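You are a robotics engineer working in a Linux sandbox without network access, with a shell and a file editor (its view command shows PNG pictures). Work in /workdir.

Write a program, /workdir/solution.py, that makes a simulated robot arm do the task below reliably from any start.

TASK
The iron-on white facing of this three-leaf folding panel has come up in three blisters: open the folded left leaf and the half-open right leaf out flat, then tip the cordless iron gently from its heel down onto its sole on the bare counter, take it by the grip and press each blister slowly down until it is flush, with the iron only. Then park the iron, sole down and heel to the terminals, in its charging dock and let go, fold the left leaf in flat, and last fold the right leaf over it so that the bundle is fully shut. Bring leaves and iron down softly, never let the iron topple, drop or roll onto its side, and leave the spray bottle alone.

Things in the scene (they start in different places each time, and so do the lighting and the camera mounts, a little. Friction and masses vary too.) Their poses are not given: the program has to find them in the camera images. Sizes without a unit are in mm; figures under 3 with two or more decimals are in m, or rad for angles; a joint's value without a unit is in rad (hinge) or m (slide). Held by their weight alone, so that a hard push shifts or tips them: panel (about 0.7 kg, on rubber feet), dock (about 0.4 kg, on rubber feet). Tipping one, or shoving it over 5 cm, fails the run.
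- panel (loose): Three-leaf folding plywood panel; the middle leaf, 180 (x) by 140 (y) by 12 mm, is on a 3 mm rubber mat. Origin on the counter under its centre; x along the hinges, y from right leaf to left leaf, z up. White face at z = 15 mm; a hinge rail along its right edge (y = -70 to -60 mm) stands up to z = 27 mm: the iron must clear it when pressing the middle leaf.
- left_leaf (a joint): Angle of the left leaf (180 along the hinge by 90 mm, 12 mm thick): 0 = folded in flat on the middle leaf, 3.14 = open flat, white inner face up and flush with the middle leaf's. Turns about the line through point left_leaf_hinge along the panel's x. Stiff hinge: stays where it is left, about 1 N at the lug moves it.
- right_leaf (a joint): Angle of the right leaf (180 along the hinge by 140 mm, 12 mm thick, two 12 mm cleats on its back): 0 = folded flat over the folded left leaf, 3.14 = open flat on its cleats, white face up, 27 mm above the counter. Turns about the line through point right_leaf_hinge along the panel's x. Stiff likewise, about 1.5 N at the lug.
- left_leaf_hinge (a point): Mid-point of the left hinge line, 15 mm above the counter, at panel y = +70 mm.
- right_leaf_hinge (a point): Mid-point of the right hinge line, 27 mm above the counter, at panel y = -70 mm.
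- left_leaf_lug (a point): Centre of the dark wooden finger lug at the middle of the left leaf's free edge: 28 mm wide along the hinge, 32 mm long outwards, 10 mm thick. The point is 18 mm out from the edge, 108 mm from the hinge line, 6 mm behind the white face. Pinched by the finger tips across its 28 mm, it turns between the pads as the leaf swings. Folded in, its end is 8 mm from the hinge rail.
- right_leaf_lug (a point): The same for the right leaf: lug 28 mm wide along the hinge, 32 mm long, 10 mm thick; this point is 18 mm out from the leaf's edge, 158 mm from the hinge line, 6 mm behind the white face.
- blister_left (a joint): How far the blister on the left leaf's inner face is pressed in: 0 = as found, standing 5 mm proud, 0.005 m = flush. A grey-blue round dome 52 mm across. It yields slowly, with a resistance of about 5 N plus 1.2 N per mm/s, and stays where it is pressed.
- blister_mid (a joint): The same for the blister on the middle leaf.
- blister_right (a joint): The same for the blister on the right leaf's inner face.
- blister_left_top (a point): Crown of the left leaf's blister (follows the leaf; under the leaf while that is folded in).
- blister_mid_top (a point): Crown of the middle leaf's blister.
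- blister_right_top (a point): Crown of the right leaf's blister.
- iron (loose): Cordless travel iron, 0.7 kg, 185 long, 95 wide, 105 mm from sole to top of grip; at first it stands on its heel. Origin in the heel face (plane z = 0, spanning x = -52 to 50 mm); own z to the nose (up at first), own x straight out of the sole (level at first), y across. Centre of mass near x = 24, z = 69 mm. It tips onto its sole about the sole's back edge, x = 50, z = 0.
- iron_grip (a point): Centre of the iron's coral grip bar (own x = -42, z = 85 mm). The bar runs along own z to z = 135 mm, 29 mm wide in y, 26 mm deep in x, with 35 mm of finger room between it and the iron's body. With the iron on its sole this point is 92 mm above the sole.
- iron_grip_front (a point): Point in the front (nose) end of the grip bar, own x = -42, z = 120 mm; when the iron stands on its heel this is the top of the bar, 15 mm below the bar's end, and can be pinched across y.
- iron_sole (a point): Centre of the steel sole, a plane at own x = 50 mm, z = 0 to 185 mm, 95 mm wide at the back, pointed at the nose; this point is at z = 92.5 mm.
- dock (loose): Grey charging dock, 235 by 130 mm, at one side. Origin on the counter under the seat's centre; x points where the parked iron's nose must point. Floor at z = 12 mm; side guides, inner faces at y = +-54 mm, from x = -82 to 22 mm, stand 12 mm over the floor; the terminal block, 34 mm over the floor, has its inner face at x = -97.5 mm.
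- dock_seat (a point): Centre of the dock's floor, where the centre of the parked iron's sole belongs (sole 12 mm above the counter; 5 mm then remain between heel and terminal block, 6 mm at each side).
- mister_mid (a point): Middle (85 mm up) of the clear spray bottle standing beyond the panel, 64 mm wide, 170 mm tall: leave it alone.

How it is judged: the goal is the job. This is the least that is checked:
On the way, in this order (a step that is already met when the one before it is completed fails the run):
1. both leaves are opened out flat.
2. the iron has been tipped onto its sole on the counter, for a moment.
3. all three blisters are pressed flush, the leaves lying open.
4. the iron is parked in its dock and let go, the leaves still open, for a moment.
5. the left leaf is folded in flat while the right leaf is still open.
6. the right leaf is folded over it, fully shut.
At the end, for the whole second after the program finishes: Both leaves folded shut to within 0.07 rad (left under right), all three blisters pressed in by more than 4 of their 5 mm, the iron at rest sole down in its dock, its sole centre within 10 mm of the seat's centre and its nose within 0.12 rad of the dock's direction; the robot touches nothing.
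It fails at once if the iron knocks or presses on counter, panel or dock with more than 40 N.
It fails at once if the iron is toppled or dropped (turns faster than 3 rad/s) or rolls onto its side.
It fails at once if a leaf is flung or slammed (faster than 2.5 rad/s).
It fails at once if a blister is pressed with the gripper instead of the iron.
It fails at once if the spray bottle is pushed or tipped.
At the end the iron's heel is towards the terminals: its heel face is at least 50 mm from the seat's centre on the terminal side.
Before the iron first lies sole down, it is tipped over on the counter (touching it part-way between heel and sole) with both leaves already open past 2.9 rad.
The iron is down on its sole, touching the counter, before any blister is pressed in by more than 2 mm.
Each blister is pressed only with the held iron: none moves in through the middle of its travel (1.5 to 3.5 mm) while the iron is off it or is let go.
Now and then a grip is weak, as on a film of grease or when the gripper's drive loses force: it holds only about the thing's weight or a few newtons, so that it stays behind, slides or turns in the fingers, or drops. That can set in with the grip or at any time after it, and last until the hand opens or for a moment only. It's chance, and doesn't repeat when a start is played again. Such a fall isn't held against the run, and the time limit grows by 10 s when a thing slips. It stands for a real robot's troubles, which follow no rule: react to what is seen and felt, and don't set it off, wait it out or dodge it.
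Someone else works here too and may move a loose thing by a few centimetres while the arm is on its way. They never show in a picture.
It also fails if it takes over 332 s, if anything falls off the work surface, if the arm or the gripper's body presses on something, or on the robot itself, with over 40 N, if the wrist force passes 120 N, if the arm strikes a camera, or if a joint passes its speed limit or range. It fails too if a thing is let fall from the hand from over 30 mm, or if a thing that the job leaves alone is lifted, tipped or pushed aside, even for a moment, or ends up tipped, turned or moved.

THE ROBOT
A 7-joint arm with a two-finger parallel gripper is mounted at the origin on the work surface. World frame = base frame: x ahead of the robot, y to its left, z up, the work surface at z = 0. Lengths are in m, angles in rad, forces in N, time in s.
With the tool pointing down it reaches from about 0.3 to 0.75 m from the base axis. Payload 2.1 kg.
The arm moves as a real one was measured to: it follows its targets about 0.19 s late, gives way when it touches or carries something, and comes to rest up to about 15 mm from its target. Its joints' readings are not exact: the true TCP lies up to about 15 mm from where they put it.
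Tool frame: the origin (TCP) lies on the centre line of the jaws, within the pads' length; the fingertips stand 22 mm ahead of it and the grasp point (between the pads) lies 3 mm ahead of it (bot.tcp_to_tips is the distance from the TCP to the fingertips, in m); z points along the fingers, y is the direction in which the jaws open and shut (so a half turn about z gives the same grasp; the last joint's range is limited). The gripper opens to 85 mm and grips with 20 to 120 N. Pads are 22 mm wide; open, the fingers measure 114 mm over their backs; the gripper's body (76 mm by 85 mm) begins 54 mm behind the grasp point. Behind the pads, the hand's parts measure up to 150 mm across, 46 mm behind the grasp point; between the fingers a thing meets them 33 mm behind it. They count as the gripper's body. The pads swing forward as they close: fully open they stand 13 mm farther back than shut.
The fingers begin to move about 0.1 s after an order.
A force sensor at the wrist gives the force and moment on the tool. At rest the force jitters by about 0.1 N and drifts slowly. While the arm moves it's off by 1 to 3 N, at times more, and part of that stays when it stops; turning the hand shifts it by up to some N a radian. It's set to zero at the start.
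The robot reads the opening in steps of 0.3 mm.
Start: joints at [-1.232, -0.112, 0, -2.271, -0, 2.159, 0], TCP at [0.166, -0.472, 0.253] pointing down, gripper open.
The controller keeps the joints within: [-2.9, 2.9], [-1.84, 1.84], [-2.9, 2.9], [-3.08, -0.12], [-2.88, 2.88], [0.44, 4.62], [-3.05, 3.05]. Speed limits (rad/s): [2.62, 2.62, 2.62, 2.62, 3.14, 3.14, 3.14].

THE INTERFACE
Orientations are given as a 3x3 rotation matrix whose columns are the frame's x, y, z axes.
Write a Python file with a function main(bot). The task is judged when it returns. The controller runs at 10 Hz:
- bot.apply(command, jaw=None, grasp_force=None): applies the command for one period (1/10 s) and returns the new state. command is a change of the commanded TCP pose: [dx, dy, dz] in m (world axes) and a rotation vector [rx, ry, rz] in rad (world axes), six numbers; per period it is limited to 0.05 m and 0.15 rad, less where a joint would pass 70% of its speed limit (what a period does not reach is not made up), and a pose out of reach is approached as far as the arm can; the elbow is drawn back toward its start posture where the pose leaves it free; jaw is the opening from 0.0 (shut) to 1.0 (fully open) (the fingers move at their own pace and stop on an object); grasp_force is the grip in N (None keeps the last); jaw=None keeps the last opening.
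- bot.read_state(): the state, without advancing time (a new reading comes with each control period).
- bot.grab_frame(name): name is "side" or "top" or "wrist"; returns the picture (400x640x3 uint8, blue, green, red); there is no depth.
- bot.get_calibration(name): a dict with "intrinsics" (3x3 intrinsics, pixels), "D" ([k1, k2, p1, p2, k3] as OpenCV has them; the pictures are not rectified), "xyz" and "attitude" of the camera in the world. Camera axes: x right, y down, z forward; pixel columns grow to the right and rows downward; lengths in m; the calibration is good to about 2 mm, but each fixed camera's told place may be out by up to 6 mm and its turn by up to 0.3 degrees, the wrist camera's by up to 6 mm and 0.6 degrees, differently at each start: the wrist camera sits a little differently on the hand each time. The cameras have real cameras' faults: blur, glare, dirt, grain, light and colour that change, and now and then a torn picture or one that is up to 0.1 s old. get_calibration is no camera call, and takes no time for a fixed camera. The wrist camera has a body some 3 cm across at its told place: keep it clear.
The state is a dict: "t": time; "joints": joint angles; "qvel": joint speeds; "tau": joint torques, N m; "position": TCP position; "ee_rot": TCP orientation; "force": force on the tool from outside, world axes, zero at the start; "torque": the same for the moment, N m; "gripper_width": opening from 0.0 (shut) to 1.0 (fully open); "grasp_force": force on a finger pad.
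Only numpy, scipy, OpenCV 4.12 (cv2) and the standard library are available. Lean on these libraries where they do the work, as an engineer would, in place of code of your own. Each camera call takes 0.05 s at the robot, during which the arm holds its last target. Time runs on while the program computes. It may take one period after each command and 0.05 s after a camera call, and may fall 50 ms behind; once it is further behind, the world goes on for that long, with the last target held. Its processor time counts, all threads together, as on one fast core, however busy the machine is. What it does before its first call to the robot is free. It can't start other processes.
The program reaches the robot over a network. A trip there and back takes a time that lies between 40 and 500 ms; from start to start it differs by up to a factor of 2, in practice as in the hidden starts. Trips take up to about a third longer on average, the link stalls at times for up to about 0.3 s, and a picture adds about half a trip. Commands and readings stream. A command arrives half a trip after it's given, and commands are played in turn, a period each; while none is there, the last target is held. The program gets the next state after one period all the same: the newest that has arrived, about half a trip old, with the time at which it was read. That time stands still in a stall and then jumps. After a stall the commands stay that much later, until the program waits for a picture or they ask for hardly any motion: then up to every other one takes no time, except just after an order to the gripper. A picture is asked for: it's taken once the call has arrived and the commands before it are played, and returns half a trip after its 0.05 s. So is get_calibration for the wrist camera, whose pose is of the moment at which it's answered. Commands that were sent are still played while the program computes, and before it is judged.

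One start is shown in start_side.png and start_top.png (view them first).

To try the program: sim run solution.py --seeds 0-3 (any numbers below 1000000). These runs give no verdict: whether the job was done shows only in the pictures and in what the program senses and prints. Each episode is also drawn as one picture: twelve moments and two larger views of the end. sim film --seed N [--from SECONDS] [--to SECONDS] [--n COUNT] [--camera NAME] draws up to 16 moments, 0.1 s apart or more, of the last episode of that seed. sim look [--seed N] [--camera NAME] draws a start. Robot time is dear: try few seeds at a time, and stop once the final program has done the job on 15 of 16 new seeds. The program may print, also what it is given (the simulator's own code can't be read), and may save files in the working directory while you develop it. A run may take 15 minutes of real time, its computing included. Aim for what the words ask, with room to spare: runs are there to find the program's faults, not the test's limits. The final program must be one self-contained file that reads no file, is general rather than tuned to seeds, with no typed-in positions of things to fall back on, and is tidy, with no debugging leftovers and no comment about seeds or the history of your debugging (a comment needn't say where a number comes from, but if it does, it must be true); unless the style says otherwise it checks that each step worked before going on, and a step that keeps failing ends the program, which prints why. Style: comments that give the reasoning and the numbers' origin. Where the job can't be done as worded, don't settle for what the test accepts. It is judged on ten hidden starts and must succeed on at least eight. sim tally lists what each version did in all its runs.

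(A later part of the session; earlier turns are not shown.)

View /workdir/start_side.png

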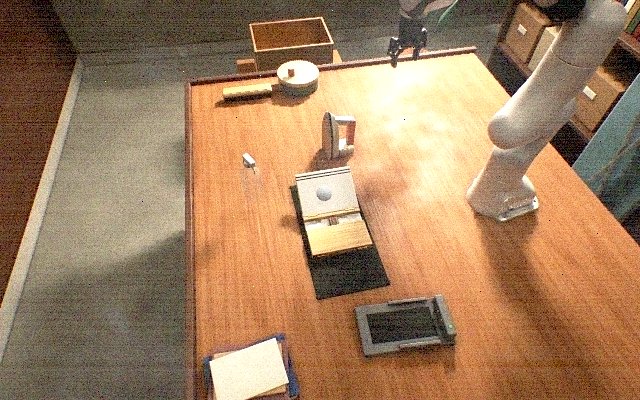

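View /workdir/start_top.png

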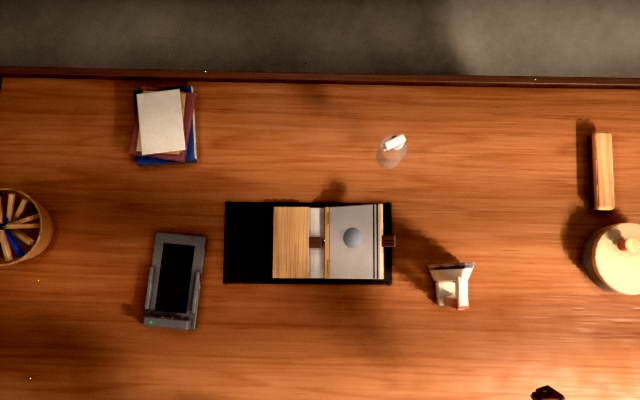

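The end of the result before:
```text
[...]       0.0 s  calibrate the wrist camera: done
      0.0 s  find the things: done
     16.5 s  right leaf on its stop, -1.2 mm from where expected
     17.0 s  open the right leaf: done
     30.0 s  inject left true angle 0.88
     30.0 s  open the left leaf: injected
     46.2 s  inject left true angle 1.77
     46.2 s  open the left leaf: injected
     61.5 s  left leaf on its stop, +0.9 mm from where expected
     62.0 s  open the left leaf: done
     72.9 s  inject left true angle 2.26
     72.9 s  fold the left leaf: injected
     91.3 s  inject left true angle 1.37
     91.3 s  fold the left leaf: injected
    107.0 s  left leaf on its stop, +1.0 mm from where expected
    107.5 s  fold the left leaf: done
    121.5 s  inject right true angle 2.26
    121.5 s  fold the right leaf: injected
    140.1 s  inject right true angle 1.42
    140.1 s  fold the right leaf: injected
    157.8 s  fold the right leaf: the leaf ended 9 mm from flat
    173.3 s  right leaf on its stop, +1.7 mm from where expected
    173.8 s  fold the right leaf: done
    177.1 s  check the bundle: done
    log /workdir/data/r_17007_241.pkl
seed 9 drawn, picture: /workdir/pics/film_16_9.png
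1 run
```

```bash
cd /workdir && python3 dev/show.py data/r_17007_241.pkl fits; for f in r_17009_86 r_17011_623 r_17010_913; do python3 dev/show.py data/$f.pkl fits | grep "survey\|DOCK\|check_parked"; done; grep " cop" data/out_a.txt | awk 'NR%3==0' | head -70
```

View /workdir/pics/film_19_7.png

```text
0 0.0 other 0.94 [-0.7 -2.2 -3.2] [ 0. -0.] -0.0 [] calibrate_wrist<attempt<_run<main
1 0.0 PANEL 0.78 [578.1  16.4   0. ] [-0.  0.] 0.052 [0.    2.759] find_things<attempt<_run<main
2 0.0 IRON 0.9 [456.7 353.7  -0. ] [-0.  0.] 0.181 [] find_things<attempt<_run<main
3 0.0 DOCK 0.96 [ 425.3 -334.3   -0. ] [-0. -0.] -0.133 [] find_things<attempt<_run<main
4 6.8 PANEL 0.88 [581.7   2.2   5.3] [0.016 0.017] 0.057 [0.007 2.712] locate<survey_panel<turn_leaf<attempt
5 11.0 PANEL 0.82 [574.6   5.9   6.7] [0.005 0.002] 0.06 [0.    2.732] locate<home_in<turn_leaf<attempt
6 11.0 PANEL 0.82 [574.6   5.8   6.6] [0.009 0.004] 0.061 [0.    2.737] locate<home_in<turn_leaf<attempt
7 22.9 PANEL 0.78 [577.9   6.8   5.1] [ 0.001 -0.002] 0.067 [0.027 3.127] locate<home_in<turn_leaf<attempt
8 22.9 PANEL 0.77 [577.9   6.8   5. ] [ 0.002 -0.002] 0.067 [0.028 3.127] locate<home_in<turn_leaf<attempt
9 35.2 PANEL 0.94 [574.6   7.4   6.3] [-0.006  0.005] 0.06 [0.885 3.151] locate<survey_panel<turn_leaf<attempt
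10 39.0 PANEL 0.79 [576.    6.7   6.8] [-0.007  0.001] 0.064 [0.893 3.112] locate<home_in<turn_leaf<attempt
11 39.0 PANEL 0.8 [576.    6.8   6.8] [-0.011  0.   ] 0.064 [0.896 3.094] locate<home_in<turn_leaf<attempt
12 51.6 PANEL 0.89 [570.9   5.8   6. ] [ 0.009 -0.002] 0.063 [1.721 3.144] locate<survey_panel<turn_leaf<attempt
13 55.5 PANEL 0.94 [575.2   9.6   5.7] [0.004 0.002] 0.067 [1.722 3.142] locate<home_in<turn_leaf<attempt
14 66.3 PANEL 0.84 [577.1  12.5   5.6] [ 0.002 -0.002] 0.071 [3.142 3.142] locate<home_in<turn_leaf<attempt
15 66.3 PANEL 0.84 [577.2  12.5   5.6] [ 0.003 -0.003] 0.072 [3.142 3.142] locate<home_in<turn_leaf<attempt
16 78.3 PANEL 0.91 [572.2   8.9   5.7] [ 0.002 -0.001] 0.06 [2.22 3.14] locate<survey_panel<turn_leaf<attempt
17 82.6 PANEL 0.94 [576.4  12.8   5.2] [0.001 0.001] 0.065 [2.22  3.142] locate<home_in<turn_leaf<attempt
18 96.2 PANEL 0.84 [571.2   9.7   5.9] [-0.  0.] 0.062 [1.399 3.144] locate<survey_panel<turn_leaf<attempt
19 96.2 PANEL 0.84 [571.2   9.7   6. ] [0. 0.] 0.062 [1.398 3.144] locate<survey_panel<turn_leaf<attempt
20 100.5 PANEL 0.7 [573.8  11.6   5.3] [0.002 0.003] 0.066 [1.398 3.142] locate<home_in<turn_leaf<attempt
21 100.5 PANEL 0.7 [573.8  11.6   5.4] [0.003 0.005] 0.065 [1.397 3.142] locate<home_in<turn_leaf<attempt
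22 113.6 PANEL 0.89 [568.2   7.6   7.7] [-0.008  0.007] 0.072 [0.    3.139] locate<home_in<turn_leaf<attempt
23 126.6 PANEL 0.92 [569.5  11.7   6.3] [-0.014 -0.   ] 0.06 [0.021 2.287] locate<survey_panel<turn_leaf<attempt
24 130.7 PANEL 0.93 [567.6   5.6   4.9] [0.001 0.002] 0.063 [-0.001  2.295] locate<home_in<turn_leaf<attempt
25 144.8 PANEL 0.75 [566.    9.6   5.5] [0.007 0.002] 0.065 [-0.015  1.418] locate<survey_panel<turn_leaf<attempt
26 144.8 PANEL 0.69 [566.    9.8   5.5] [0.008 0.001] 0.066 [-0.021  1.492] locate<survey_panel<turn_leaf<attempt
27 148.5 PANEL 0.36 [567.9   1.2   5.2] [-0.     0.003] 0.065 [0.006 1.418] locate<home_in<turn_leaf<attempt
28 148.5 PANEL 0.35 [567.9   1.2   5.1] [-0.001  0.004] 0.066 [0.008 1.418] locate<home_in<turn_leaf<attempt
29 148.9 PANEL 0.34 [567.2  10.8   5.3] [-0.001  0.001] 0.066 [0.005 1.426] locate<home_in<turn_leaf<attempt
30 148.9 PANEL 0.34 [567.2  10.8   5.2] [-0.002  0.002] 0.067 [0.006 1.426] locate<home_in<turn_leaf<attempt
31 149.5 PANEL 0.37 [567.2  10.7   5.2] [-0.002  0.002] 0.066 [0.006 1.453] locate<home_in<turn_leaf<attempt
32 149.5 PANEL 0.52 [567.2  10.8   5.4] [-0.002  0.002] 0.069 [0.004 1.48 ] locate<home_in<turn_leaf<attempt
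33 162.7 PANEL 0.94 [565.8   9.7   6.7] [-0.    -0.006] 0.067 [-0.005  0.032] locate<survey_panel<turn_leaf<attempt
34 166.9 PANEL 0.5 [571.4  12.5   4. ] [-0.005  0.008] 0.072 [0.001 0.027] locate<home_in<turn_leaf<attempt
35 166.9 PANEL 0.49 [571.3  12.6   3.6] [-0.008  0.012] 0.073 [0.    0.028] locate<home_in<turn_leaf<attempt
36 167.2 PANEL 0.47 [571.6  12.7   4. ] [-0.005  0.005] 0.073 [0.001 0.03 ] locate<home_in<turn_leaf<attempt
37 167.2 PANEL 0.5 [571.3  12.8   3.7] [-0.007  0.009] 0.073 [0.001 0.031] locate<home_in<turn_leaf<attempt
38 168.0 PANEL 0.49 [571.5  12.6   4.1] [-0.004  0.005] 0.073 [0.001 0.028] locate<home_in<turn_leaf<attempt
39 168.0 PANEL 0.51 [571.4  12.6   3.8] [-0.007  0.01 ] 0.074 [0.002 0.028] locate<home_in<turn_leaf<attempt
40 177.1 PANEL 0.93 [567.1   9.8   6.3] [-0.001  0.001] 0.067 [-0.     0.001] locate<survey_panel<check_leaves<attempt
3 0.0 DOCK 1.0 [424.8 341.1  -0. ] [0. 0.] 0.011 [] find_things<attempt<run<main
4 7.3 PANEL 0.85 [559.5  25.4   5.1] [0.012 0.033] 0.097 [0.025 2.664] locate<survey_panel<turn_leaf<attempt
5 7.3 PANEL 0.85 [559.5  25.5   5.3] [0.014 0.035] 0.098 [0.037 2.676] locate<survey_panel<turn_leaf<attempt
10 47.1 PANEL 0.9 [545.8  27.5   6.4] [ 0.007 -0.002] 0.098 [3.139 3.149] locate<survey_panel<check_leaves<find_bl
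21 109.2 DOCK 0.89 [437.  330.6   5.7] [0.008 0.004] 0.018 [] locate<park<attempt<iron_blisters
22 111.1 DOCK 0.95 [439.1 331.3   4.2] [0.005 0.   ] 0.025 [] locate<park<attempt<iron_blisters
23 119.9 IRON 0.69 [351.2 327.5  65.5] [0.004 0.009] 0.026 [] locate<check_parked<park<attempt
24 119.9 IRON 0.69 [351.3 327.5  65.4] [0.005 0.01 ] 0.026 [] locate<check_parked<park<attempt
25 119.9 DOCK 1.0 [438.1 330.1   3.1] [ 0.004 -0.007] 0.021 [] locate<check_parked<park<attempt
26 123.2 PANEL 0.91 [546.6  29.1   6.6] [0.001 0.001] 0.099 [3.139 3.152] locate<survey_panel<check_leaves<check_b
30 182.9 PANEL 0.87 [536.9  29.8   5.1] [-0.    -0.013] 0.096 [0. 0.] locate<survey_panel<check_leaves<attempt
31 182.9 PANEL 0.84 [536.   29.7   5.4] [-0.002 -0.002] 0.097 [0.001 0.012] locate<survey_panel<check_leaves<attempt
3 0.0 DOCK 1.0 [427.6 347.4  -0. ] [ 0. -0.] -0.06 [] find_things<attempt<run<main
4 7.0 PANEL 0.87 [568.3  24.9   6. ] [0.019 0.03 ] -0.045 [-0.01   2.853] locate<survey_panel<turn_leaf<attempt
5 7.0 PANEL 0.87 [568.3  24.9   6. ] [0.02  0.032] -0.045 [-0.011  2.855] locate<survey_panel<turn_leaf<attempt
9 49.8 PANEL 0.9 [554.3  28.1   6.4] [-0.004  0.001] -0.038 [3.144 3.146] locate<survey_panel<check_leaves<find_bl
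21 111.2 DOCK 0.89 [436.8 348.6   5.4] [0.004 0.001] -0.055 [] locate<park<attempt<iron_blisters
22 113.2 DOCK 0.98 [439.7 348.8   3.2] [ 0.005 -0.003] -0.054 [] locate<park<attempt<iron_blisters
23 122.1 IRON 0.66 [352.  352.   66.4] [0.006 0.012] -0.056 [] locate<check_parked<park<attempt
24 122.1 IRON 0.66 [352.1 351.9  66.3] [0.006 0.014] -0.055 [] locate<check_parked<park<attempt
25 122.1 DOCK 0.98 [439.5 347.9   2.5] [ 0.002 -0.006] -0.053 [] locate<check_parked<park<attempt
26 125.6 PANEL 0.91 [554.1  26.8   6. ] [-0.     0.001] -0.039 [3.144 3.145] locate<survey_panel<check_leaves<check_b
30 186.8 PANEL 0.83 [545.6  31.7   5.3] [-0.004 -0.007] -0.034 [-0.     0.002] locate<survey_panel<check_leaves<attempt
31 186.8 PANEL 0.82 [545.6  31.7   5.3] [-0.004 -0.007] -0.034 [-0.001  0.002] locate<survey_panel<check_leaves<attempt
3 0.0 DOCK 0.92 [ 421.5 -338.5   -0. ] [-0. -0.] -0.074 [] find_things<attempt<run<main
4 7.2 PANEL 0.89 [546.1  29.5   5.2] [0.006 0.027] 0.057 [0.002 2.81 ] locate<survey_panel<turn_leaf<attempt
9 47.6 PANEL 0.93 [534.5  30.    6.2] [0.005 0.   ] 0.062 [3.145 3.142] locate<survey_panel<check_leaves<find_bl
21 109.4 DOCK 0.91 [ 427.1 -342.8    1.9] [-0.002  0.002] -0.067 [] locate<park<attempt<iron_blisters
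22 111.4 DOCK 0.97 [ 423.5 -343.     4. ] [-0.001  0.001] -0.069 [] locate<park<attempt<iron_blisters
23 118.7 IRON 0.62 [ 331.9 -334.9   67.5] [-0.004  0.01 ] -0.078 [] locate<check_parked<park<attempt
24 118.7 IRON 0.62 [ 331.9 -334.8   67.4] [-0.004  0.011] -0.079 [] locate<check_parked<park<attempt
25 118.7 DOCK 0.97 [ 422.3 -343.4    3.3] [-0.001 -0.006] -0.071 [] locate<check_parked<park<attempt
26 122.3 PANEL 0.93 [534.6  31.4   6.2] [0. 0.] 0.062 [3.145 3.141] locate<survey_panel<check_leaves<check_b
29 182.3 PANEL 0.9 [527.8  34.9   5.7] [-0.001 -0.006] 0.072 [-0.    -0.008] locate<survey_panel<check_leaves<attempt
     84.3 s  cop 18 9 [-1.6 -1.  16.8] [5. 4. 0.]
     84.6 s  cop 4 9 [-1.2 -0.7 18. ] [6. 4. 0.]
     96.3 s  cop 13 -2 [ 0.8 -0.2 16. ] [-2. -5.  0.]
    106.0 s  cop -21 20 [-1.4 -0.4 16.1] [1. 3. 0.]
    106.3 s  cop -19 22 [-1.6  0.1 17.4] [-3.  2.  0.]
     88.1 s  cop 7 10 [-1.7 -0.7 16. ] [-0.  5.  0.]
     98.0 s  cop 14 -0 [ 0.2  0.1 16. ] [ 0. -4.  0.]
    107.9 s  cop -13 12 [-0.2 -0.1 16.1] [3. 5. 0.]
     84.8 s  cop 11 0 [-0.1 -0.2 16.6] [-6.  2.  0.]
     96.1 s  cop 5 -13 [ 0.5  0.3 16.2] [ 4. -5.  0.]
    106.4 s  cop -18 -3 [-0.4  0.9 16.2] [0. 0. 0.]
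```

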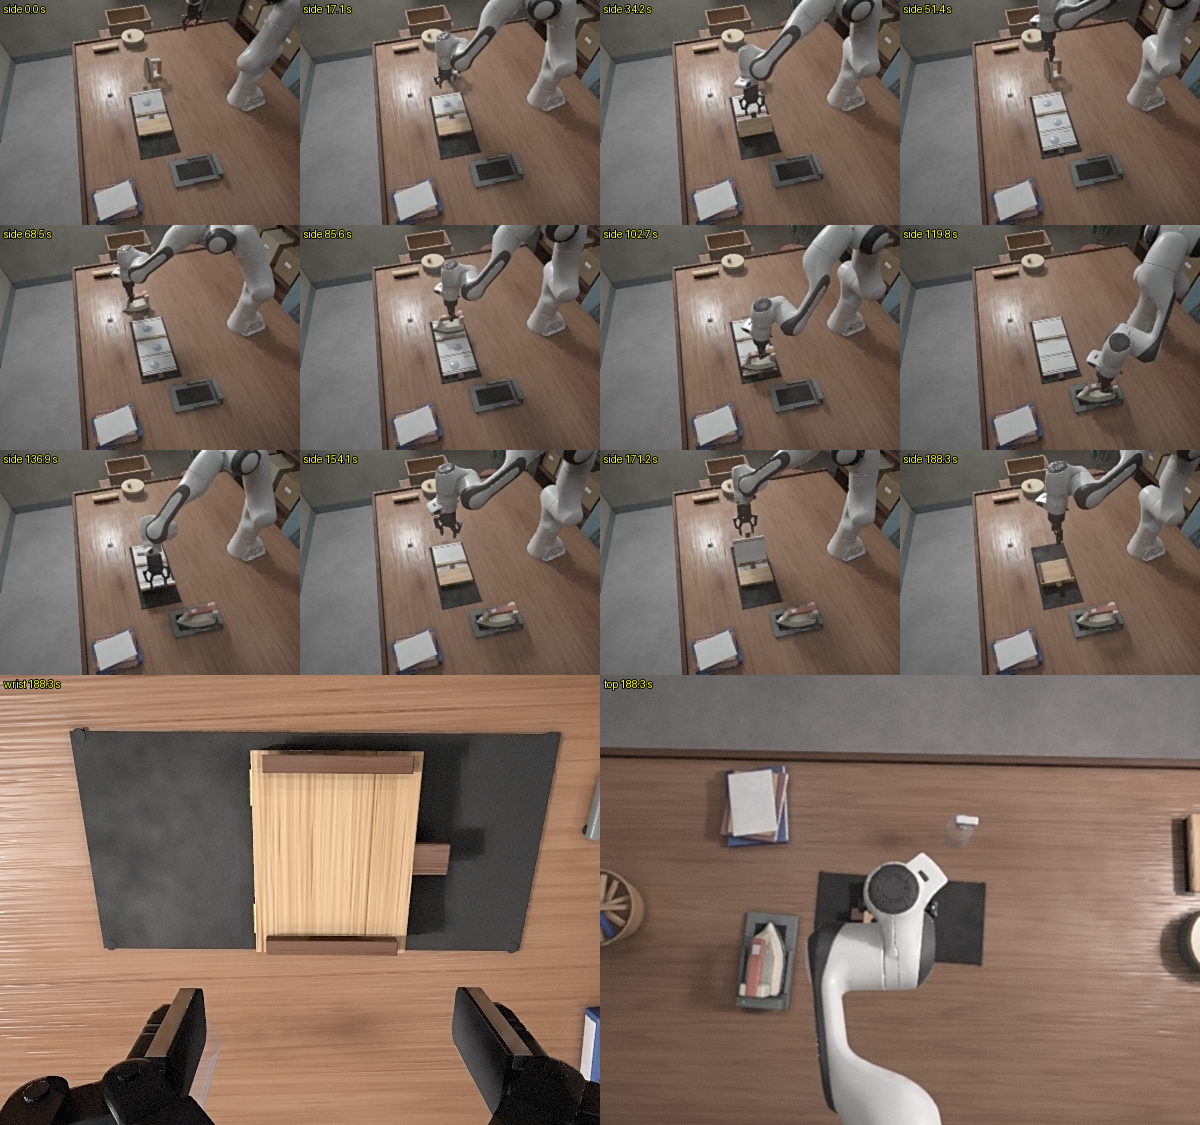

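```bash
cd /workdir && python3 dev/show.py data/r_17007_241.pkl steps 150 158.5 2; python3 dev/show.py data/r_17009_86.pkl steps 128 180 4
```

```text
150.6 [568.2 -41.3 249.2] [-0.8  1.7 -2.6] [-3.  3.  3.] [-0.3 -0.2 -0.2] [ 0.02 -0.02 -0.  ] 55.8 0 move<push<turn_leaf<at
150.8 [568.1 -43.1 249.3] [-2.3 13.1 -2.4] [-3.  3. -0.] [-0.7  0.1 -0.5] [ 0.05 -0.02 -0.  ] 55.8 0 move<push<turn_leaf<at
151.0 [570.1 -53.  252.4] [-1.9 19.2  0.6] [-2. -4. -3.] [-0.4  1.  -0.6] [ 0.04 -0.01 -0.01] 55.8 0 move<push<turn_leaf<at
151.2 [571.6 -68.8 253.8] [-1.4 12.6  2.1] [-1. -6. -3.] [-0.1 -0.  -1.3] [ 0.   -0.01  0.01] 55.8 0 move<push<turn_leaf<at
151.3 [572.1 -74.9 253.8] [-1.   7.2  2. ] [-1. -5. -3.] [-0.2 -0.9 -1.3] [-0.01 -0.02  0.  ] 55.8 0 settle<push<turn_leaf<
151.6 [573.6 -84.1 253. ] [ 0.5 -2.1  1.2] [ 0. -4. -2.] [-0.3  0.  -0.3] [ 0.03 -0.02  0.01] 55.8 0 settle<push<turn_leaf<
151.8 [573.8 -84.1 253. ] [ 0.7 -2.1  1.2] [ 0. -4. -2.] [-0.5  0.1 -0.5] [ 0.02 -0.02  0.  ] 55.8 0 work_jaw<push<turn_lea
152.0 [573.7 -83.9 252.9] [ 0.6 -1.9  1.1] [ 0. -3. -2.] [-0.3 -0.  -0.4] [ 0.01 -0.02  0.  ] 55.5 0 work_jaw<push<turn_lea
152.2 [573.8 -83.2 252.7] [ 0.7 -1.1  1. ] [ 1. -3. -0.] [-0.  -0.  -0.3] [ 0.02 -0.01  0.  ] 26.5 0 work_jaw<push<turn_lea
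152.4 [573.8 -83.  252.7] [ 0.7 -1.   0.9] [ 1. -3. -0.] [ 0.  -0.  -0.5] [ 0.02 -0.02 -0.  ] 0.3 0 work_jaw<push<turn_lea
152.6 [573.8 -83.1 252.7] [ 0.7 -1.   3.4] [ 1. -3. -0.] [-0.4 -0.1 -0.5] [ 0.01 -0.01  0.  ] 0.0 0 move<push<turn_leaf<at
152.8 [573.8 -83.  252.6] [ 0.7 -1.  15.9] [ 2. -3. -0.] [-0.3 -0.  -0.4] [ 0.01 -0.01  0.  ] 0.0 0 move<push<turn_leaf<at
153.0 [573.2 -82.9 249.7] [ 0.1 -0.9 27.9] [ 2. -1. -0.] [ 0.1 -0.4  0.4] [ 0.02 -0.02  0.01] 0.0 0 move<push<turn_leaf<at
153.2 [572.6 -82.9 237.4] [-0.1 -6.9 24.1] [ 2.  0. -0.] [ 0.3  0.1 -0.2] [ 0.02 -0.02 -0.  ] 0.0 0 move<push<turn_leaf<at
153.4 [572.4 -81.9 221.4] [  0.7 -20.2   8.6] [2. 2. 2.] [-0.5 -0.1 -0.7] [-0.02 -0.02 -0.01] 0.0 0 move<push<turn_leaf<at
153.6 [572.1 -73.  212.6] [  1.4 -26.2   0.8] [4. 4. 2.] [ 0.  -0.8  0.2] [-0.   -0.01 -0.01] 0.0 0 move<push<turn_leaf<at
153.8 [571.9 -60.2 211.6] [  2.3 -28.1   2.2] [4. 5. 2.] [-0.1 -1.6 -1.2] [-0.35 -0.04  0.  ] 0.0 1 move<push<turn_leaf<at
154.0 [571.3 -46.5 210.1] [  2.6 -28.9   4.5] [3. 5. 1.] [ 0.4 -1.6 -0.9] [-0.35 -0.05  0.  ] 0.0 1 move<push<turn_leaf<at
154.2 [570.5 -31.3 207.5] [  2.8 -27.8   7. ] [3. 5. 1.] [ 0.7 -0.6 -1.3] [-0.33 -0.07 -0.  ] 0.0 0 move<push<turn_leaf<at
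154.4 [569.6 -16.7 204.1] [  2.8 -26.7  10. ] [3. 4. 1.] [ 0.7 -1.8 -1. ] [-0.3 -0.1 -0. ] 0.0 0 move<push<turn_leaf<at
154.6 [568.3  -2.7 200.2] [  2.4 -25.6  13.6] [2. 2. 1.] [ 0.4 -2.2  0.4] [-0.27 -0.14 -0.01] 0.0 0 move<push<turn_leaf<at
154.8 [566.9  10.6 194.8] [  1.9 -24.4  16.9] [2. 0. 1.] [ 0.8 -1.5 -0.3] [-0.24 -0.14 -0.  ] 0.0 0 move<push<turn_leaf<at
155.0 [566.1  23.5 187.1] [  1.8 -22.8  19.1] [ 3. -0.  1.] [ 0.7 -0.5 -0.2] [-0.21 -0.15 -0.01] 0.0 0 move<push<turn_leaf<at
155.2 [565.3  35.7 178.3] [  1.7 -21.   21. ] [ 3. -1.  1.] [-0.2 -0.6  0.1] [-0.17 -0.15 -0.01] 0.0 0 move<push<turn_leaf<at
155.4 [564.3  47.  168.6] [  1.4 -19.1  23. ] [ 3. -1.  1.] [ 0.6 -0.5 -0.1] [-0.15 -0.14 -0.  ] 0.0 0 move<push<turn_leaf<at
155.6 [563.5  57.3 158. ] [  1.1 -17.   24.8] [ 3. -1.  1.] [-0.  -0.3  0.4] [-0.12 -0.13  0.  ] 0.0 0 move<push<turn_leaf<at
155.8 [562.7  66.6 146.4] [  0.8 -14.8  26.4] [ 3. -1.  1.] [-0.2 -0.2 -0.5] [-0.09 -0.12 -0.  ] 0.0 0 move<push<turn_leaf<at
156.0 [562.   74.2 135. ] [  0.5 -13.3  28.7] [ 3. -1.  0.] [ 0.3 -0.3 -0. ] [-0.08 -0.11 -0.01] 0.0 0 move<push<turn_leaf<at
156.2 [561.1  82.1 120.7] [ -0.1 -10.2  28.7] [ 3. -1.  1.] [-0.6  0.   0. ] [-0.07 -0.09  0.01] 0.0 0 move<push<turn_leaf<at
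156.4 [560.3  88.4 107. ] [-0.6 -7.3 27.8] [ 4. -0.  1.] [ 0.6 -1.2 -0.4] [-0.07 -0.08  0.  ] 0.0 0 move<push<turn_leaf<at
156.6 [559.5  93.6  92.9] [-1.3 -3.  17.5] [5. 0. 1.] [ 0.6 -0.5 -1.4] [-0.05 -0.06 -0.  ] 0.0 0 move<push<turn_leaf<at
156.8 [558.8  97.4  80.5] [-2.   0.6  6.3] [7. 2. 1.] [-0.5 -0.1 -0. ] [-0.03 -0.07  0.  ] 0.0 0 touch<push<turn_leaf<a
157.0 [558.8  98.   77.6] [-2.   0.8  5.9] [6. 1. 2.] [-1.1 -0.8  2. ] [-0.1   0.23  0.01] 0.0 1 touch<push<turn_leaf<a
157.2 [558.8  98.   77.6] [-2.   0.5  8.2] [5. 1. 2.] [-1.3 -0.5  2. ] [-0.09  0.22  0.01] 0.0 1 touch<push<turn_leaf<a
157.4 [558.8  98.1  77.1] [-2.   0.2 10.1] [4. 1. 3.] [-1.3 -0.4  2.7] [-0.09  0.3   0.01] 0.0 1 touch<push<turn_leaf<a
157.6 [558.8  98.3  75.8] [-2.   0.2 11.2] [4. 1. 4.] [-1.1 -0.7  3.6] [-0.09  0.36  0.01] 0.0 2 touch<push<turn_leaf<a
157.8 [558.8  98.6  74.1] [-2.   0.4 11.9] [3. 0. 4.] [-2.  -0.7  4. ] [-0.08  0.39  0.01] 0.0 2 touch<push<turn_leaf<a
158.0 [558.8  98.8  72.2] [-0.   0.2 -1.9] [-1. -0.  0.] [-1.2 -0.5  4.1] [-0.02  0.42 -0.  ] 0.0 2 work_jaw<let_go<recove
158.2 [558.9  99.   71.7] [ 0.1  0.4 -2.4] [-0. -1.  1.] [-0.2  0.2 -0.4] [ 0.02 -0.03  0.01] 0.6 0 work_jaw<let_go<recove
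158.4 [559.6  99.4  73.7] [ 0.8  0.8 -0.4] [ 2. -3.  1.] [-0.3  0.  -0.2] [ 0.02 -0.01  0.  ] 29.3 0 work_jaw<let_go<recove
128.1 [530.7 211.5  67.1] [-1.8 -3.3 17.1] [ 3. -1.  0.] [-0.6  0.5 -0.2] [-0.03  0.1   0.  ] 55.8 0 move<close_on<pull<tur
128.5 [532.8 216.9  47.4] [-0.2  0.8  1.3] [3. 3. 4.] [0.2 0.9 0. ] [-0.03  0.09 -0.01] 55.8 0 settle<close_on<pull<t
128.9 [534.5 216.7  46.5] [1.5 0.6 0.4] [2. 0. 2.] [-0.4  1.2  0.3] [-0.03  0.1   0.01] 55.8 0 settle<close_on<pull<t
129.3 [534.7 216.5  45.3] [1.7 0.4 9.7] [ 0. -1.  1.] [0.1 0.8 0.4] [-0.03  0.09  0.  ] 55.8 0 move<close_on<pull<tur
129.7 [533.5 215.9  33.3] [ 0.5 -0.2  2.2] [-1.  0.  1.] [-0.8  1.   0. ] [-0.03  0.1   0.  ] 55.8 0 settle<close_on<pull<t
130.1 [533.5 215.9  31.4] [ 0.5 -0.2  0.3] [-1. -0.  1.] [-0.2  1.   0.2] [-0.02  0.09  0.01] 51.2 0 work_jaw<close_on<pull
130.5 [533.8 216.   31.6] [ 0.8 -0.   0.1] [-4. -2.  1.] [-2.2 -0.1  3.1] [-0.26  0.7  -0.01] 27.2 25 pull<turn_leaf<attempt
130.9 [533.8 215.5  32.1] [ 0.6  0.8 -7.7] [-63.  -7.   0.] [-0.3  1.1  0.6] [-0.43  0.04  0.  ] 27.2 25 pull<turn_leaf<attempt
131.3 [534.  212.3  44.7] [  0.3   2.5 -12.1] [-117.   -8.   -1.] [-0.8 -0.4  1.2] [-0.7   0.06  0.02] 27.2 25 pull<turn_leaf<attempt
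131.7 [534.  204.3  62.5] [ -0.8   4.6 -14.8] [-144.  -14.   -5.] [0.4 1.5 1.5] [-0.54  0.06  0.01] 27.2 25 pull<turn_leaf<attempt
132.1 [533.8 189.8  84.3] [ -2.4   4.1 -10.9] [-149.  -11.   -7.] [ 0.9  0.4 -0.5] [-0.98 -0.21 -0.24] 27.2 24 pull<turn_leaf<attempt
132.5 [533.8 174.2  98.8] [-3.8  1.6 -8. ] [-115.   -1.   -4.] [-1.3 -0.8 -0.5] [-1.49  0.16  0.05] 27.2 25 pull<turn_leaf<attempt
132.9 [533.8 162.8 106.8] [-4.6 -3.  -4.8] [-57.   4.  -1.] [-2.  -2.   0.2] [-1.73  0.4   0.24] 27.2 25 pull<turn_leaf<attempt
133.3 [534.4 160.7 108.1] [-4.  -4.9 -3.7] [-16.   7.   0.] [-1.3 -1.7 -0.3] [-1.87  0.4   0.29] 27.2 25 pull<turn_leaf<attempt
133.7 [538.  162.9 112.6] [-0.3 -2.6  0.8] [-1. -2. -0.] [0.1 0.6 0.3] [-1.11 -0.02  0.  ] 55.8 0 work_jaw<pull<turn_lea
134.1 [539.3 164.1 110.4] [ 1.4 -5.8 -4.1] [197.  19.  -0.] [-0.3 -0.3 -0.2] [-1.13 -0.01 -0.  ] 55.8 0 move<close_on<pull<tur
134.5 [540.3 176.1 106.8] [  3.3  -2.3 -12.9] [277.  52.  15.] [0.7 1.  0.3] [-0.77 -0.03 -0.01] 55.8 0 move<close_on<pull<tur
134.9 [533.9 185.5 119.1] [-2.2 -1.5 -5.9] [253.  47.  15.] [-0.   1.6  0.7] [-0.2   0.03  0.  ] 55.8 0 move<close_on<pull<tur
135.3 [526.  194.  130.1] [-9.5  1.   1.3] [156.  33.  13.] [-0.9  0.1 -0.3] [0.35 0.13 0.01] 55.8 0 move<close_on<pull<tur
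135.7 [532.8 197.9 126. ] [-2.6  4.9 -2.7] [9. 4. 3.] [ 0.3  1.2 -0.1] [0.55 0.15 0.01] 55.8 0 settle<close_on<pull<t
136.1 [537.  192.7 127.8] [ 1.5 -0.3 -1. ] [ 1. -4. -4.] [-0.8  1.  -0.4] [0.54 0.16 0.01] 55.8 0 settle<close_on<pull<t
136.5 [537.2 192.6 128.4] [1.5 2.6 6. ] [-4. -7. -2.] [-0.1  1.3  0.3] [0.56 0.15 0.01] 55.8 0 move<close_on<pull<tur
136.9 [536.2 184.9 118.9] [ 0.  -1.8  3.8] [-2. -6. -6.] [0.  0.9 0.4] [ 0.54  0.15 -0.  ] 55.8 0 move<close_on<pull<tur
137.3 [536.  184.6 115.1] [-0.2 -2.1 -0. ] [-4. -6. -3.] [0.  1.  0.1] [0.54 0.16 0.01] 55.8 0 settle<close_on<pull<t
137.7 [535.9 185.4 115.5] [-0.3 -1.3  0.4] [-6. -7.  0.] [-0.1  0.5  0.3] [0.56 0.15 0.01] 51.2 0 work_jaw<close_on<pull
138.1 [536.4 185.6 115.8] [ 0.2 -0.7  0.3] [ -9. -10.  -1.] [ 1.1  1.5 -0.1] [0.67 0.06 0.07] 27.2 24 pull<turn_leaf<attempt
138.5 [536.7 185.2 116. ] [-0.2  6.4 -5.4] [-63.   0.   3.] [-0.1 -0.5 -0.3] [-0.01 -0.06 -0.02] 27.2 23 pull<turn_leaf<attempt
138.9 [537.6 175.4 123. ] [-1.1 13.7 -8.8] [-118.    6.    4.] [-1.6 -0.1  0.5] [-0.16  0.21 -0.08] 27.2 24 pull<turn_leaf<attempt
139.3 [539.3 153.4 134.7] [-2.  15.9 -6.4] [-140.    9.    5.] [-1.   1.6  1.2] [-0.38  0.15  0.  ] 27.2 24 pull<turn_leaf<attempt
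139.7 [541.2 125.2 142.5] [-2.8 13.3 -2.6] [-131.    8.    6.] [-3.2  0.8  2.5] [-0.74  0.72  0.12] 27.2 24 pull<turn_leaf<attempt
140.1 [539.6  98.6 144. ] [-6.6  6.7 -0.6] [-107.    2.    3.] [ 0.6 -0.2 -1.7] [-0.89 -0.1   0.02] 27.2 23 pull<turn_leaf<attempt
140.5 [540.4  81.8 141.7] [-6.8 -0.7 -1.6] [-52.  16.   7.] [-2.7 -0.6  1.5] [-1.34  0.49  0.25] 27.2 24 pull<turn_leaf<attempt
140.9 [541.3  77.3 140.5] [-5.9 -4.8 -2.7] [-11.  18.   8.] [-2.3 -1.4  0.2] [-1.56  0.46  0.22] 27.2 24 pull<turn_leaf<attempt
141.3 [545.1  84.1 143.1] [-2.1  2.  -0. ] [-1. 12. 12.] [-0.2  1.   0.4] [-0.68 -0.    0.  ] 55.8 0 work_jaw<pull<turn_lea
141.7 [546.9  83.4 142.1] [  1.3 -14.4  -3.7] [187.  32.   7.] [ 0.4 -0.3  0.1] [-0.74  0.   -0.  ] 55.8 0 move<push<turn_leaf<at
142.1 [544.  112.3 144.1] [ 1.  -8.8 -5.7] [143.  47.  11.] [1.1 1.5 0.8] [-0.18  0.02  0.01] 55.8 0 move<push<turn_leaf<at
142.5 [540.9 128.7 149.1] [-2.1  7.5 -0.7] [ 1. 12.  5.] [-0.3  1.2 -0. ] [-0.03  0.08  0.01] 55.8 0 settle<push<turn_leaf<
142.9 [543.2 121.9 148.6] [ 0.1  0.8 -1.2] [ 0.  6. -6.] [-0.4  0.6 -0. ] [-0.04  0.08 -0.  ] 55.8 0 settle<push<turn_leaf<
143.3 [543.1 121.5 149.4] [ 0.1  0.3 -0.4] [ 1.  2. -7.] [-0.   0.9 -0.2] [-0.02  0.08  0.  ] 36.7 0 work_jaw<push<turn_lea
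143.7 [543.1 121.  149.4] [ 0.  -0.2 -0.4] [ 1.  2. -7.] [-0.1  1.1 -0. ] [-0.03  0.09  0.  ] 0.0 0 work_jaw<push<turn_lea
144.1 [544.1 114.7 149.5] [-1.3 15.9  0. ] [-1.  2.  3.] [ 0.2  1.1 -0.1] [-0.    0.09  0.01] 0.0 0 move<push<turn_leaf<at
144.5 [546.6  87.5 147.2] [-1.8 17.5  4.8] [1. 2. 4.] [0.5 2.4 0.2] [0.23 0.07 0.  ] 0.0 0 move<push<turn_leaf<at
144.9 [548.6  59.8 138.8] [-2.6 15.8 10.8] [2. 1. 4.] [ 0.6  1.3 -0.4] [ 0.18  0.09 -0.  ] 0.0 0 move<push<turn_leaf<at
145.3 [550.7  35.8 122.4] [-2.8 13.2 15.1] [2. 1. 4.] [-0.3  1.1 -0.4] [0.14 0.09 0.  ] 0.0 0 move<push<turn_leaf<at
145.7 [552.5  16.1  99.7] [-2.7  9.1 17.8] [2. 0. 5.] [0.2 0.8 0.6] [0.09 0.09 0.01] 0.0 0 move<push<turn_leaf<at
146.1 [553.3   2.7  73.3] [-2.7  3.7 13.6] [2. 0. 5.] [0.5 0.4 0.4] [0.04 0.07 0.01] 0.0 0 move<push<turn_leaf<at
146.5 [552.6  -2.   58.9] [-3.5 -0.4  2. ] [1. 1. 4.] [-0.7  1.   0.5] [0.01 0.09 0.  ] 0.0 0 touch<push<turn_leaf<a
146.9 [552.8  -3.   57. ] [-3.3 -0.4  4.9] [1. 0. 3.] [-0.2  1.4  1. ] [0.02 0.09 0.01] 0.0 0 touch<push<turn_leaf<a
147.3 [552.8  -3.8  54.1] [-3.3 -1.1  6.8] [ 1. -0.  2.] [-2.9  1.3  5.1] [0.08 0.83 0.  ] 0.0 2 touch<push<turn_leaf<a
147.7 [552.8  -3.8  54. ] [-0. -0. -0.] [ 0.  0. -0.] [-3.2  0.9  6.4] [0.03 0.88 0.  ] 0.0 3 halt<push<turn_leaf<at
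148.1 [553.2  -5.1  58.9] [  0.4  -1.3 -15.1] [ 1. -1. -0.] [-0.2  0.8  0.2] [-0.04  0.11  0.01] 0.0 0 move<push<turn_leaf<at
148.5 [553.6  -4.9  83.6] [  0.8  -1.1 -40.4] [ 3. -2. -1.] [-0.5  1.   0.6] [-0.03  0.1   0.01] 34.2 0 move<travel<turn_leaf<
148.9 [556.   -4.4 158.7] [  3.1   0.2 -62.5] [ 2.  1. 14.] [0.3 1.  0.1] [-0.04  0.08  0.  ] 55.8 0 move<travel<turn_leaf<
149.3 [556.5  -5.9 249.1] [  1.6  14.8 -10.9] [  3.  -8. 205.] [0.  1.4 1.6] [0.   0.11 0.  ] 55.8 0 move<travel<turn_leaf<
149.7 [556.5 -30.8 261.9] [-1.7 16.1  1.9] [  3.  -7. 291.] [-0.4  0.8  1. ] [-0.02  0.11  0.02] 55.8 0 move<travel<turn_leaf<
150.1 [559.7 -57.2 260.4] [-1.7 16.   0.4] [  2.  -6. 295.] [-0.1  0.3  0.2] [0.01 0.11 0.02] 55.8 0 move<travel<turn_leaf<
150.5 [562.8 -84.4 260.7] [-1.9 15.2  0.7] [ -1.  -6. 286.] [0.3 0.9 0.1] [0.04 0.09 0.01] 55.8 0 move<travel<turn_leaf<
150.9 [ 565.7 -111.1  260.7] [-2.3 14.7  0.7] [ -4.  -5. 287.] [ 0.5  0.9 -0.1] [0.06 0.06 0.01] 55.8 0 move<travel<turn_leaf<
151.3 [ 568.4 -137.5  260.7] [-2.8 14.6  0.7] [ -9.  -3. 298.] [0.3 0.7 1.7] [0.07 0.04 0.01] 55.8 0 move<travel<turn_leaf<
151.7 [ 571.  -165.3  260.8] [-3.5 13.1  0.8] [-15.   1. 290.] [ 0.1  1.3 -0.3] [0.07 0.01 0.02] 55.8 0 move<travel<turn_leaf<
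152.1 [ 572.5 -188.2  252.1] [-3.6  3.4 41.8] [-18.   4. 132.] [ 1.3 -0.1  2. ] [ 0.03 -0.    0.  ] 55.8 0 move<travel<turn_leaf<
152.5 [ 574.1 -192.9  175.7] [-2.  -1.3 51.6] [-1.  1. 21.] [-0.1 -0.5 -0.3] [ 0.02 -0.01  0.  ] 55.8 0 move<travel<turn_leaf<
152.9 [ 573.5 -191.1  106.5] [-2.6  0.5  2. ] [ 1.  7. 19.] [ 0.6  0.3 -0.3] [ 0.04 -0.03  0.  ] 55.8 0 move<home_in<turn_leaf
153.3 [ 574.7 -191.3  100.2] [-1.4  0.3 11.7] [ 4.  0. 17.] [-0.  -0.   0.1] [ 0.03 -0.01  0.  ] 55.8 0 move<home_in<turn_leaf
153.7 [ 574.3 -190.9   86.8] [-1.8  0.7 -0.3] [ 5.  1. 10.] [ 0.3 -0.1  0.1] [ 0.02 -0.01  0.  ] 55.8 0 settle<home_in<turn_le
154.1 [ 575.2 -189.4   86.6] [-0.9  2.2 -0.5] [  6.  -1. -10.] [-0.   0.4  0.4] [ 0.03 -0.01  0.  ] 55.8 0 settle<home_in<turn_le
154.8 [ 575.4 -190.8   85.1] [ 3.9  6.  14.7] [  9.  -4. -13.] [-0.3  0.2  0.4] [ 0.03 -0.02  0.  ] 55.8 0 move<close_on<pull<tur
155.2 [ 570.2 -198.5   64. ] [2.6 2.5 7.2] [  8.  -3. -11.] [-0.2 -0.  -0.4] [ 0.02 -0.    0.  ] 55.8 0 move<close_on<pull<tur
155.6 [ 569.  -200.4   57. ] [1.3 0.5 0.2] [ 5. -2. -5.] [0.  0.1 0.4] [ 0.03 -0.01 -0.  ] 55.8 0 settle<close_on<pull<t
156.0 [ 568.8 -201.4   57. ] [ 1.2 -0.5  0.3] [-2.  0.  7.] [-0.2  0.3  0.3] [ 0.04 -0.01 -0.  ] 55.8 0 settle<close_on<pull<t
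156.4 [ 568.4 -201.2   56. ] [ 0.7 -0.3  9.7] [ 1. -1.  5.] [0.2 0.2 0.6] [ 0.05 -0.01 -0.  ] 55.8 0 move<close_on<pull<tur
156.8 [ 567.5 -201.    44.6] [-0.2 -0.   2.8] [ 2. -0.  5.] [0.3 0.1 0.8] [ 0.03 -0.01 -0.01] 55.8 0 settle<close_on<pull<t
157.2 [ 567.5 -200.9   42.8] [-0.2  0.   1. ] [ 2. -1.  5.] [0.  0.3 0.3] [ 0.03 -0.02  0.  ] 51.2 0 work_jaw<close_on<pull
157.6 [ 568.  -200.9   43. ] [ 0.3 -0.   0.7] [ 5. -2.  3.] [-1.7  0.7  2.8] [ 0.16  0.47 -0.02] 27.2 25 pull<turn_leaf<attempt
158.0 [ 568.3 -200.2   43.9] [  0.7  -0.6 -10.5] [51. 13.  1.] [-0.2  0.5 -0.6] [ 0.53 -0.03 -0.02] 27.2 24 pull<turn_leaf<attempt
158.3 [ 568.6 -198.3   54.3] [  1.7  -4.2 -24.9] [137.  29.  -2.] [-0.5  1.1  0.6] [ 0.78  0.06 -0.04] 27.2 24 pull<turn_leaf<attempt
158.8 [ 568.  -194.6   73.4] [  2.5 -13.4 -36.2] [232.  39.  -3.] [ 0.2  2.6 -0.6] [ 1.43 -0.01  0.03] 27.2 24 pull<turn_leaf<attempt
159.2 [ 567.2 -183.9   98.8] [  3.8 -21.4 -37.9] [250.  34.   3.] [-0.3 -0.2 -0.3] [ 0.93  0.4  -0.19] 27.2 24 pull<turn_leaf<attempt
159.6 [ 565.5 -164.2  130.9] [  4.1 -19.6 -23.6] [201.  35.   0.] [ 3.1 -0.5 -0. ] [ 0.94 -0.39  0.31] 27.2 24 pull<turn_leaf<attempt
160.0 [ 562.5 -145.6  151. ] [  2.1 -10.4 -11. ] [105.  20.   2.] [ 2.2  1.4 -1.3] [ 1.53 -0.1   0.31] 27.2 24 pull<turn_leaf<attempt
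160.4 [ 559.4 -134.6  161.1] [-0.9  0.2 -1.2] [17.  5.  2.] [ 2.9  1.5 -0.6] [1.68 0.01 0.24] 27.2 24 pull<turn_leaf<attempt
160.8 [ 559.2 -133.9  161.4] [-1.1  0.9 -0.9] [1. 2. 4.] [0.6 1.6 0.4] [1.17 0.04 0.1 ] 28.7 0 work_jaw<pull<turn_lea
161.2 [ 558.2 -136.2  163.6] [-2.2 -0.8  0.9] [-51.  -2.   1.] [-0.1  0.9  0.5] [ 1.11  0.1  -0.  ] 55.8 0 move<close_on<pull<tur
161.6 [ 558.2 -136.   161.3] [-2.9  6.6 -6.8] [-438.  -44.    1.] [-0.8  1.   0.4] [ 1.12  0.09 -0.01] 55.8 0 move<close_on<pull<tur
162.0 [ 561.3 -144.3  160.3] [ -0.7   6.2 -13.7] [-522.  -29.  -14.] [0.2 0.2 0.3] [ 0.79 -0.    0.01] 55.8 0 move<close_on<pull<tur
162.4 [ 555.1 -152.5  170.1] [-7.8  5.7 -9.5] [-513.  -33.  -14.] [0.7 0.9 0.5] [ 0.27 -0.08  0.02] 55.8 0 move<close_on<pull<tur
162.8 [ 552.6 -160.1  185.6] [-10.5  -0.3   4.6] [-191.   -5.  -17.] [-0.7 -0.5  0.4] [-0.28 -0.02  0.01] 55.8 0 settle<close_on<pull<t
163.2 [ 561.4 -166.3  178.5] [-1.7 -6.5 -2.5] [-24.  13.  -7.] [ 0.4  0.4 -0.6] [-0.53 -0.09 -0.  ] 55.8 0 settle<close_on<pull<t
163.6 [ 566.2 -159.5  179.9] [ 3.1  0.3 -1.1] [-12.   4.   4.] [-0.3 -0.1  0.2] [-0.52 -0.07 -0.01] 55.8 0 settle<close_on<pull<t
164.0 [ 566.9 -158.   180.6] [ 3.8  1.8 -0.4] [-0. -2.  5.] [ 0.1 -0.1 -0.1] [-0.53 -0.07  0.  ] 55.8 0 settle<close_on<pull<t
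164.4 [ 566.2 -160.5  181. ] [ 3.4 -3.6  6.4] [ 7. -5. -1.] [-0.   0.   0.1] [-0.55 -0.06 -0.  ] 55.8 0 move<close_on<pull<tur
164.8 [ 565.  -156.5  175.6] [ 2.6 -3.   8.2] [ 9. -6. -1.] [-0.3  0.4  0.4] [-0.55 -0.06 -0.  ] 55.8 0 move<close_on<pull<tur
165.2 [ 563.7 -148.6  166.6] [ 1.4  4.9 -0.8] [ 8. -7.  3.] [ 0.4  0.1 -0.2] [-0.54 -0.06  0.  ] 55.8 0 settle<close_on<pull<t
165.6 [ 562.8 -150.6  166.1] [ 0.5  2.9 -1.3] [ 7. -8.  1.] [ 0.  -0.   0.1] [-0.54 -0.05 -0.  ] 55.8 0 settle<close_on<pull<t
166.0 [ 560.5 -154.7  165.2] [-1.9 -1.2 -2.2] [-3. -3.  8.] [-0.   0.8  0.1] [-0.53 -0.07 -0.  ] 55.8 0 settle<close_on<pull<t
166.4 [ 560.1 -154.5  165.1] [-2.3 -1.  -2.3] [-10.   6.   3.] [-0.5  0.1 -0. ] [-0.52 -0.07 -0.01] 55.8 0 settle<close_on<pull<t
166.8 [ 562.7 -153.6  167.4] [ 0.3 -0.1  0.1] [-9.  4. -6.] [-0.  -0.2 -0. ] [-0.52 -0.07 -0.  ] 55.8 0 settle<close_on<pull<t
167.2 [ 563.7 -154.3  168.9] [ 1.3 -0.8  1.5] [-5.  0. -8.] [ 0.1  0.2 -0.1] [-0.52 -0.07  0.  ] 54.6 0 work_jaw<close_on<pull
167.6 [ 561.4 -155.7  169.3] [-0.9 -2.7  1.6] [  4.   5. -11.] [-0.8 -0.6 -1.3] [-0.95  0.21  0.16] 26.8 22 pull<turn_leaf<attempt
168.0 [ 561.4 -155.7  169.3] [  0.2 -13.1  -6.6] [ 85.  14. -10.] [ 0.2 -0.4 -0.6] [-0.68  0.02  0.03] 26.8 22 pull<turn_leaf<attempt
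168.4 [ 561.6 -151.2  172.7] [  3.1 -32.4 -17.7] [192.  30.  -7.] [-0.2 -1.3 -0.6] [-0.62 -0.02  0.01] 26.8 22 pull<turn_leaf<attempt
168.8 [ 560.7 -128.7  188. ] [  5.9 -43.7 -15.2] [256.  44.  -6.] [-1.6 -1.7 -1.3] [-0.24 -0.17 -0.01] 26.8 22 pull<turn_leaf<attempt
169.2 [558.5 -92.8 203.8] [  7.8 -43.4  -5. ] [258.  45.  -5.] [ 0.4 -0.8 -0.8] [ 0.16 -0.42  0.02] 26.8 22 pull<turn_leaf<attempt
169.6 [555.5 -53.8 211.5] [  7.9 -32.2   3.5] [210.  28.  -1.] [1.2 0.5 1. ] [ 0.35 -0.03  0.02] 26.8 22 pull<turn_leaf<attempt
170.0 [550.4 -22.9 212.8] [  4.2 -14.4   6.7] [119.   3.   4.] [ 3.6 -0.1  0. ] [ 0.88 -0.6   0.29] 26.8 22 pull<turn_leaf<attempt
170.4 [542.6  -7.1 209.6] [-3.5  0.9  3.6] [24. -1.  1.] [3.1 0.9 0.6] [ 0.88 -0.4   0.23] 26.8 22 pull<turn_leaf<attempt
170.8 [543.2  -5.3 209. ] [-3.   2.7  3.1] [10. -2.  0.] [0.5 1.1 1. ] [ 0.71 -0.07  0.08] 28.4 0 work_jaw<pull<turn_lea
171.2 [541.9  -8.4 209. ] [-4.6  2.2  2.6] [-33.  -2.  -5.] [0.1 0.4 0.4] [0.69 0.05 0.  ] 55.8 0 move<push<turn_leaf<at
171.6 [542.3  -9.7 208.2] [-7.3 29.5 -3.9] [-405.  -41.   -5.] [-0.5  0.8  0.6] [ 0.72  0.06 -0.02] 55.8 0 move<push<turn_leaf<at
172.0 [543.9 -35.6 209.3] [-6.6 11.3 -4.3] [-182.    8.  -12.] [ 0.6 -0.6  1.1] [ 0.27 -0.03  0.  ] 55.8 0 settle<push<turn_leaf<
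172.4 [544.3 -55.9 215. ] [-6.2 -9.   1.4] [-3.  8. -8.] [-0.4  0.3  0.5] [ 0.03 -0.02 -0.01] 55.8 0 settle<push<turn_leaf<
172.8 [546.5 -50.4 215.6] [-4.  -3.5  2. ] [ 0.  1. -1.] [-0.1  0.3 -0.4] [ 0.04 -0.01 -0.  ] 55.8 0 settle<push<turn_leaf<
173.2 [549.9 -45.1 216.8] [-0.6  1.9  3.2] [ 1. -5.  8.] [ 0.   0.3 -0.1] [ 0.03 -0.01 -0.  ] 54.6 0 work_jaw<push<turn_lea
173.6 [551.4 -44.9 215.8] [0.9 2.1 2.2] [ 1. -4.  9.] [0.1 0.2 0.4] [ 0.03 -0.   -0.  ] 0.0 0 work_jaw<push<turn_lea
174.0 [551.6 -44.4 216. ] [  2.7 -12.4   3.1] [ 1. -5. 10.] [ 0.  -0.2  0.6] [0.01 0.   0.  ] 0.0 0 move<push<turn_leaf<at
174.4 [551.5 -26.8 214.7] [  5.9 -24.1   7.1] [ 1. -2.  2.] [-1.9 -1.2 -0.1] [-0.3   0.25  0.  ] -0.0 1 move<push<turn_leaf<at
174.8 [549.2   0.6 209.4] [  6.8 -24.4  12.6] [-1. -0.  2.] [ 0.1 -0.6 -0.7] [-0.28 -0.06 -0.01] 0.0 0 move<push<turn_leaf<at
175.2 [546.4  30.6 198.7] [  6.8 -19.8  17.5] [-0. -2.  2.] [0.2 0.4 1.3] [-0.18  0.01  0.  ] 0.0 0 move<push<turn_leaf<at
175.6 [544.4  55.8 182.2] [  7.3 -16.8  20.9] [-1. -3.  2.] [ 0.8 -0.8  0.1] [-0.18 -0.12 -0.  ] 0.0 0 move<push<turn_leaf<at
176.0 [542.1  77.7 162.5] [  6.9 -13.1  24.8] [-0. -4.  2.] [ 0.2 -0.6  0.7] [-0.11 -0.12 -0.01] 0.0 0 move<push<turn_leaf<at
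176.4 [539.8  95.9 139. ] [ 6.2 -8.8 27.8] [-0. -5.  2.] [ 0.2 -0.5  0.8] [-0.07 -0.11  0.  ] -0.0 0 move<push<turn_leaf<at
176.8 [537.5 110.2 112.5] [ 4.9 -3.7 29.6] [ 1. -4.  2.] [-0.   0.1  0.9] [-0.06 -0.06  0.  ] -0.0 0 move<push<turn_leaf<at
177.2 [535.5 120.2  84.9] [ 3.2  4.5 10.2] [ 3. -2.  2.] [1.  0.8 0.8] [-0.01 -0.05  0.  ] -0.0 0 touch<push<turn_leaf<a
177.6 [535.1 121.8  76.4] [2.8 5.4 6.5] [ 3. -2.  4.] [-0.1  0.3  0.2] [0.06 0.04 0.  ] 0.0 0 touch<push<turn_leaf<a
178.0 [535.1 122.3  72.9] [2.9 5.3 7.7] [ 1. -3.  5.] [-0.2  0.1  0.5] [ 0.1   0.03 -0.  ] 0.0 0 touch<push<turn_leaf<a
178.4 [535.1 122.5  68.1] [2.9 5.4 7.7] [-0. -4.  6.] [0.1 0.2 0.6] [ 0.09  0.01 -0.  ] 0.0 0 touch<push<turn_leaf<a
178.8 [535.2 122.3  66. ] [ 3.   5.2 10.4] [-2. -5.  6.] [-2.3 -0.2  5.5] [ 0.06  0.58 -0.  ] 0.0 3 touch<push<turn_leaf<a
179.2 [535.3 122.4  66. ] [  0.1   0.1 -10. ] [-1. -1.  1.] [-2.9 -1.2  6.2] [-0.25  0.75 -0.  ] 0.0 3 move<push<turn_leaf<at
179.6 [540.6 126.9  77. ] [  5.4   4.6 -24. ] [-1. -7.  5.] [ 0.7  0.6 -0.1] [0.05 0.01 0.  ] 0.0 0 move<travel<survey_pan
```

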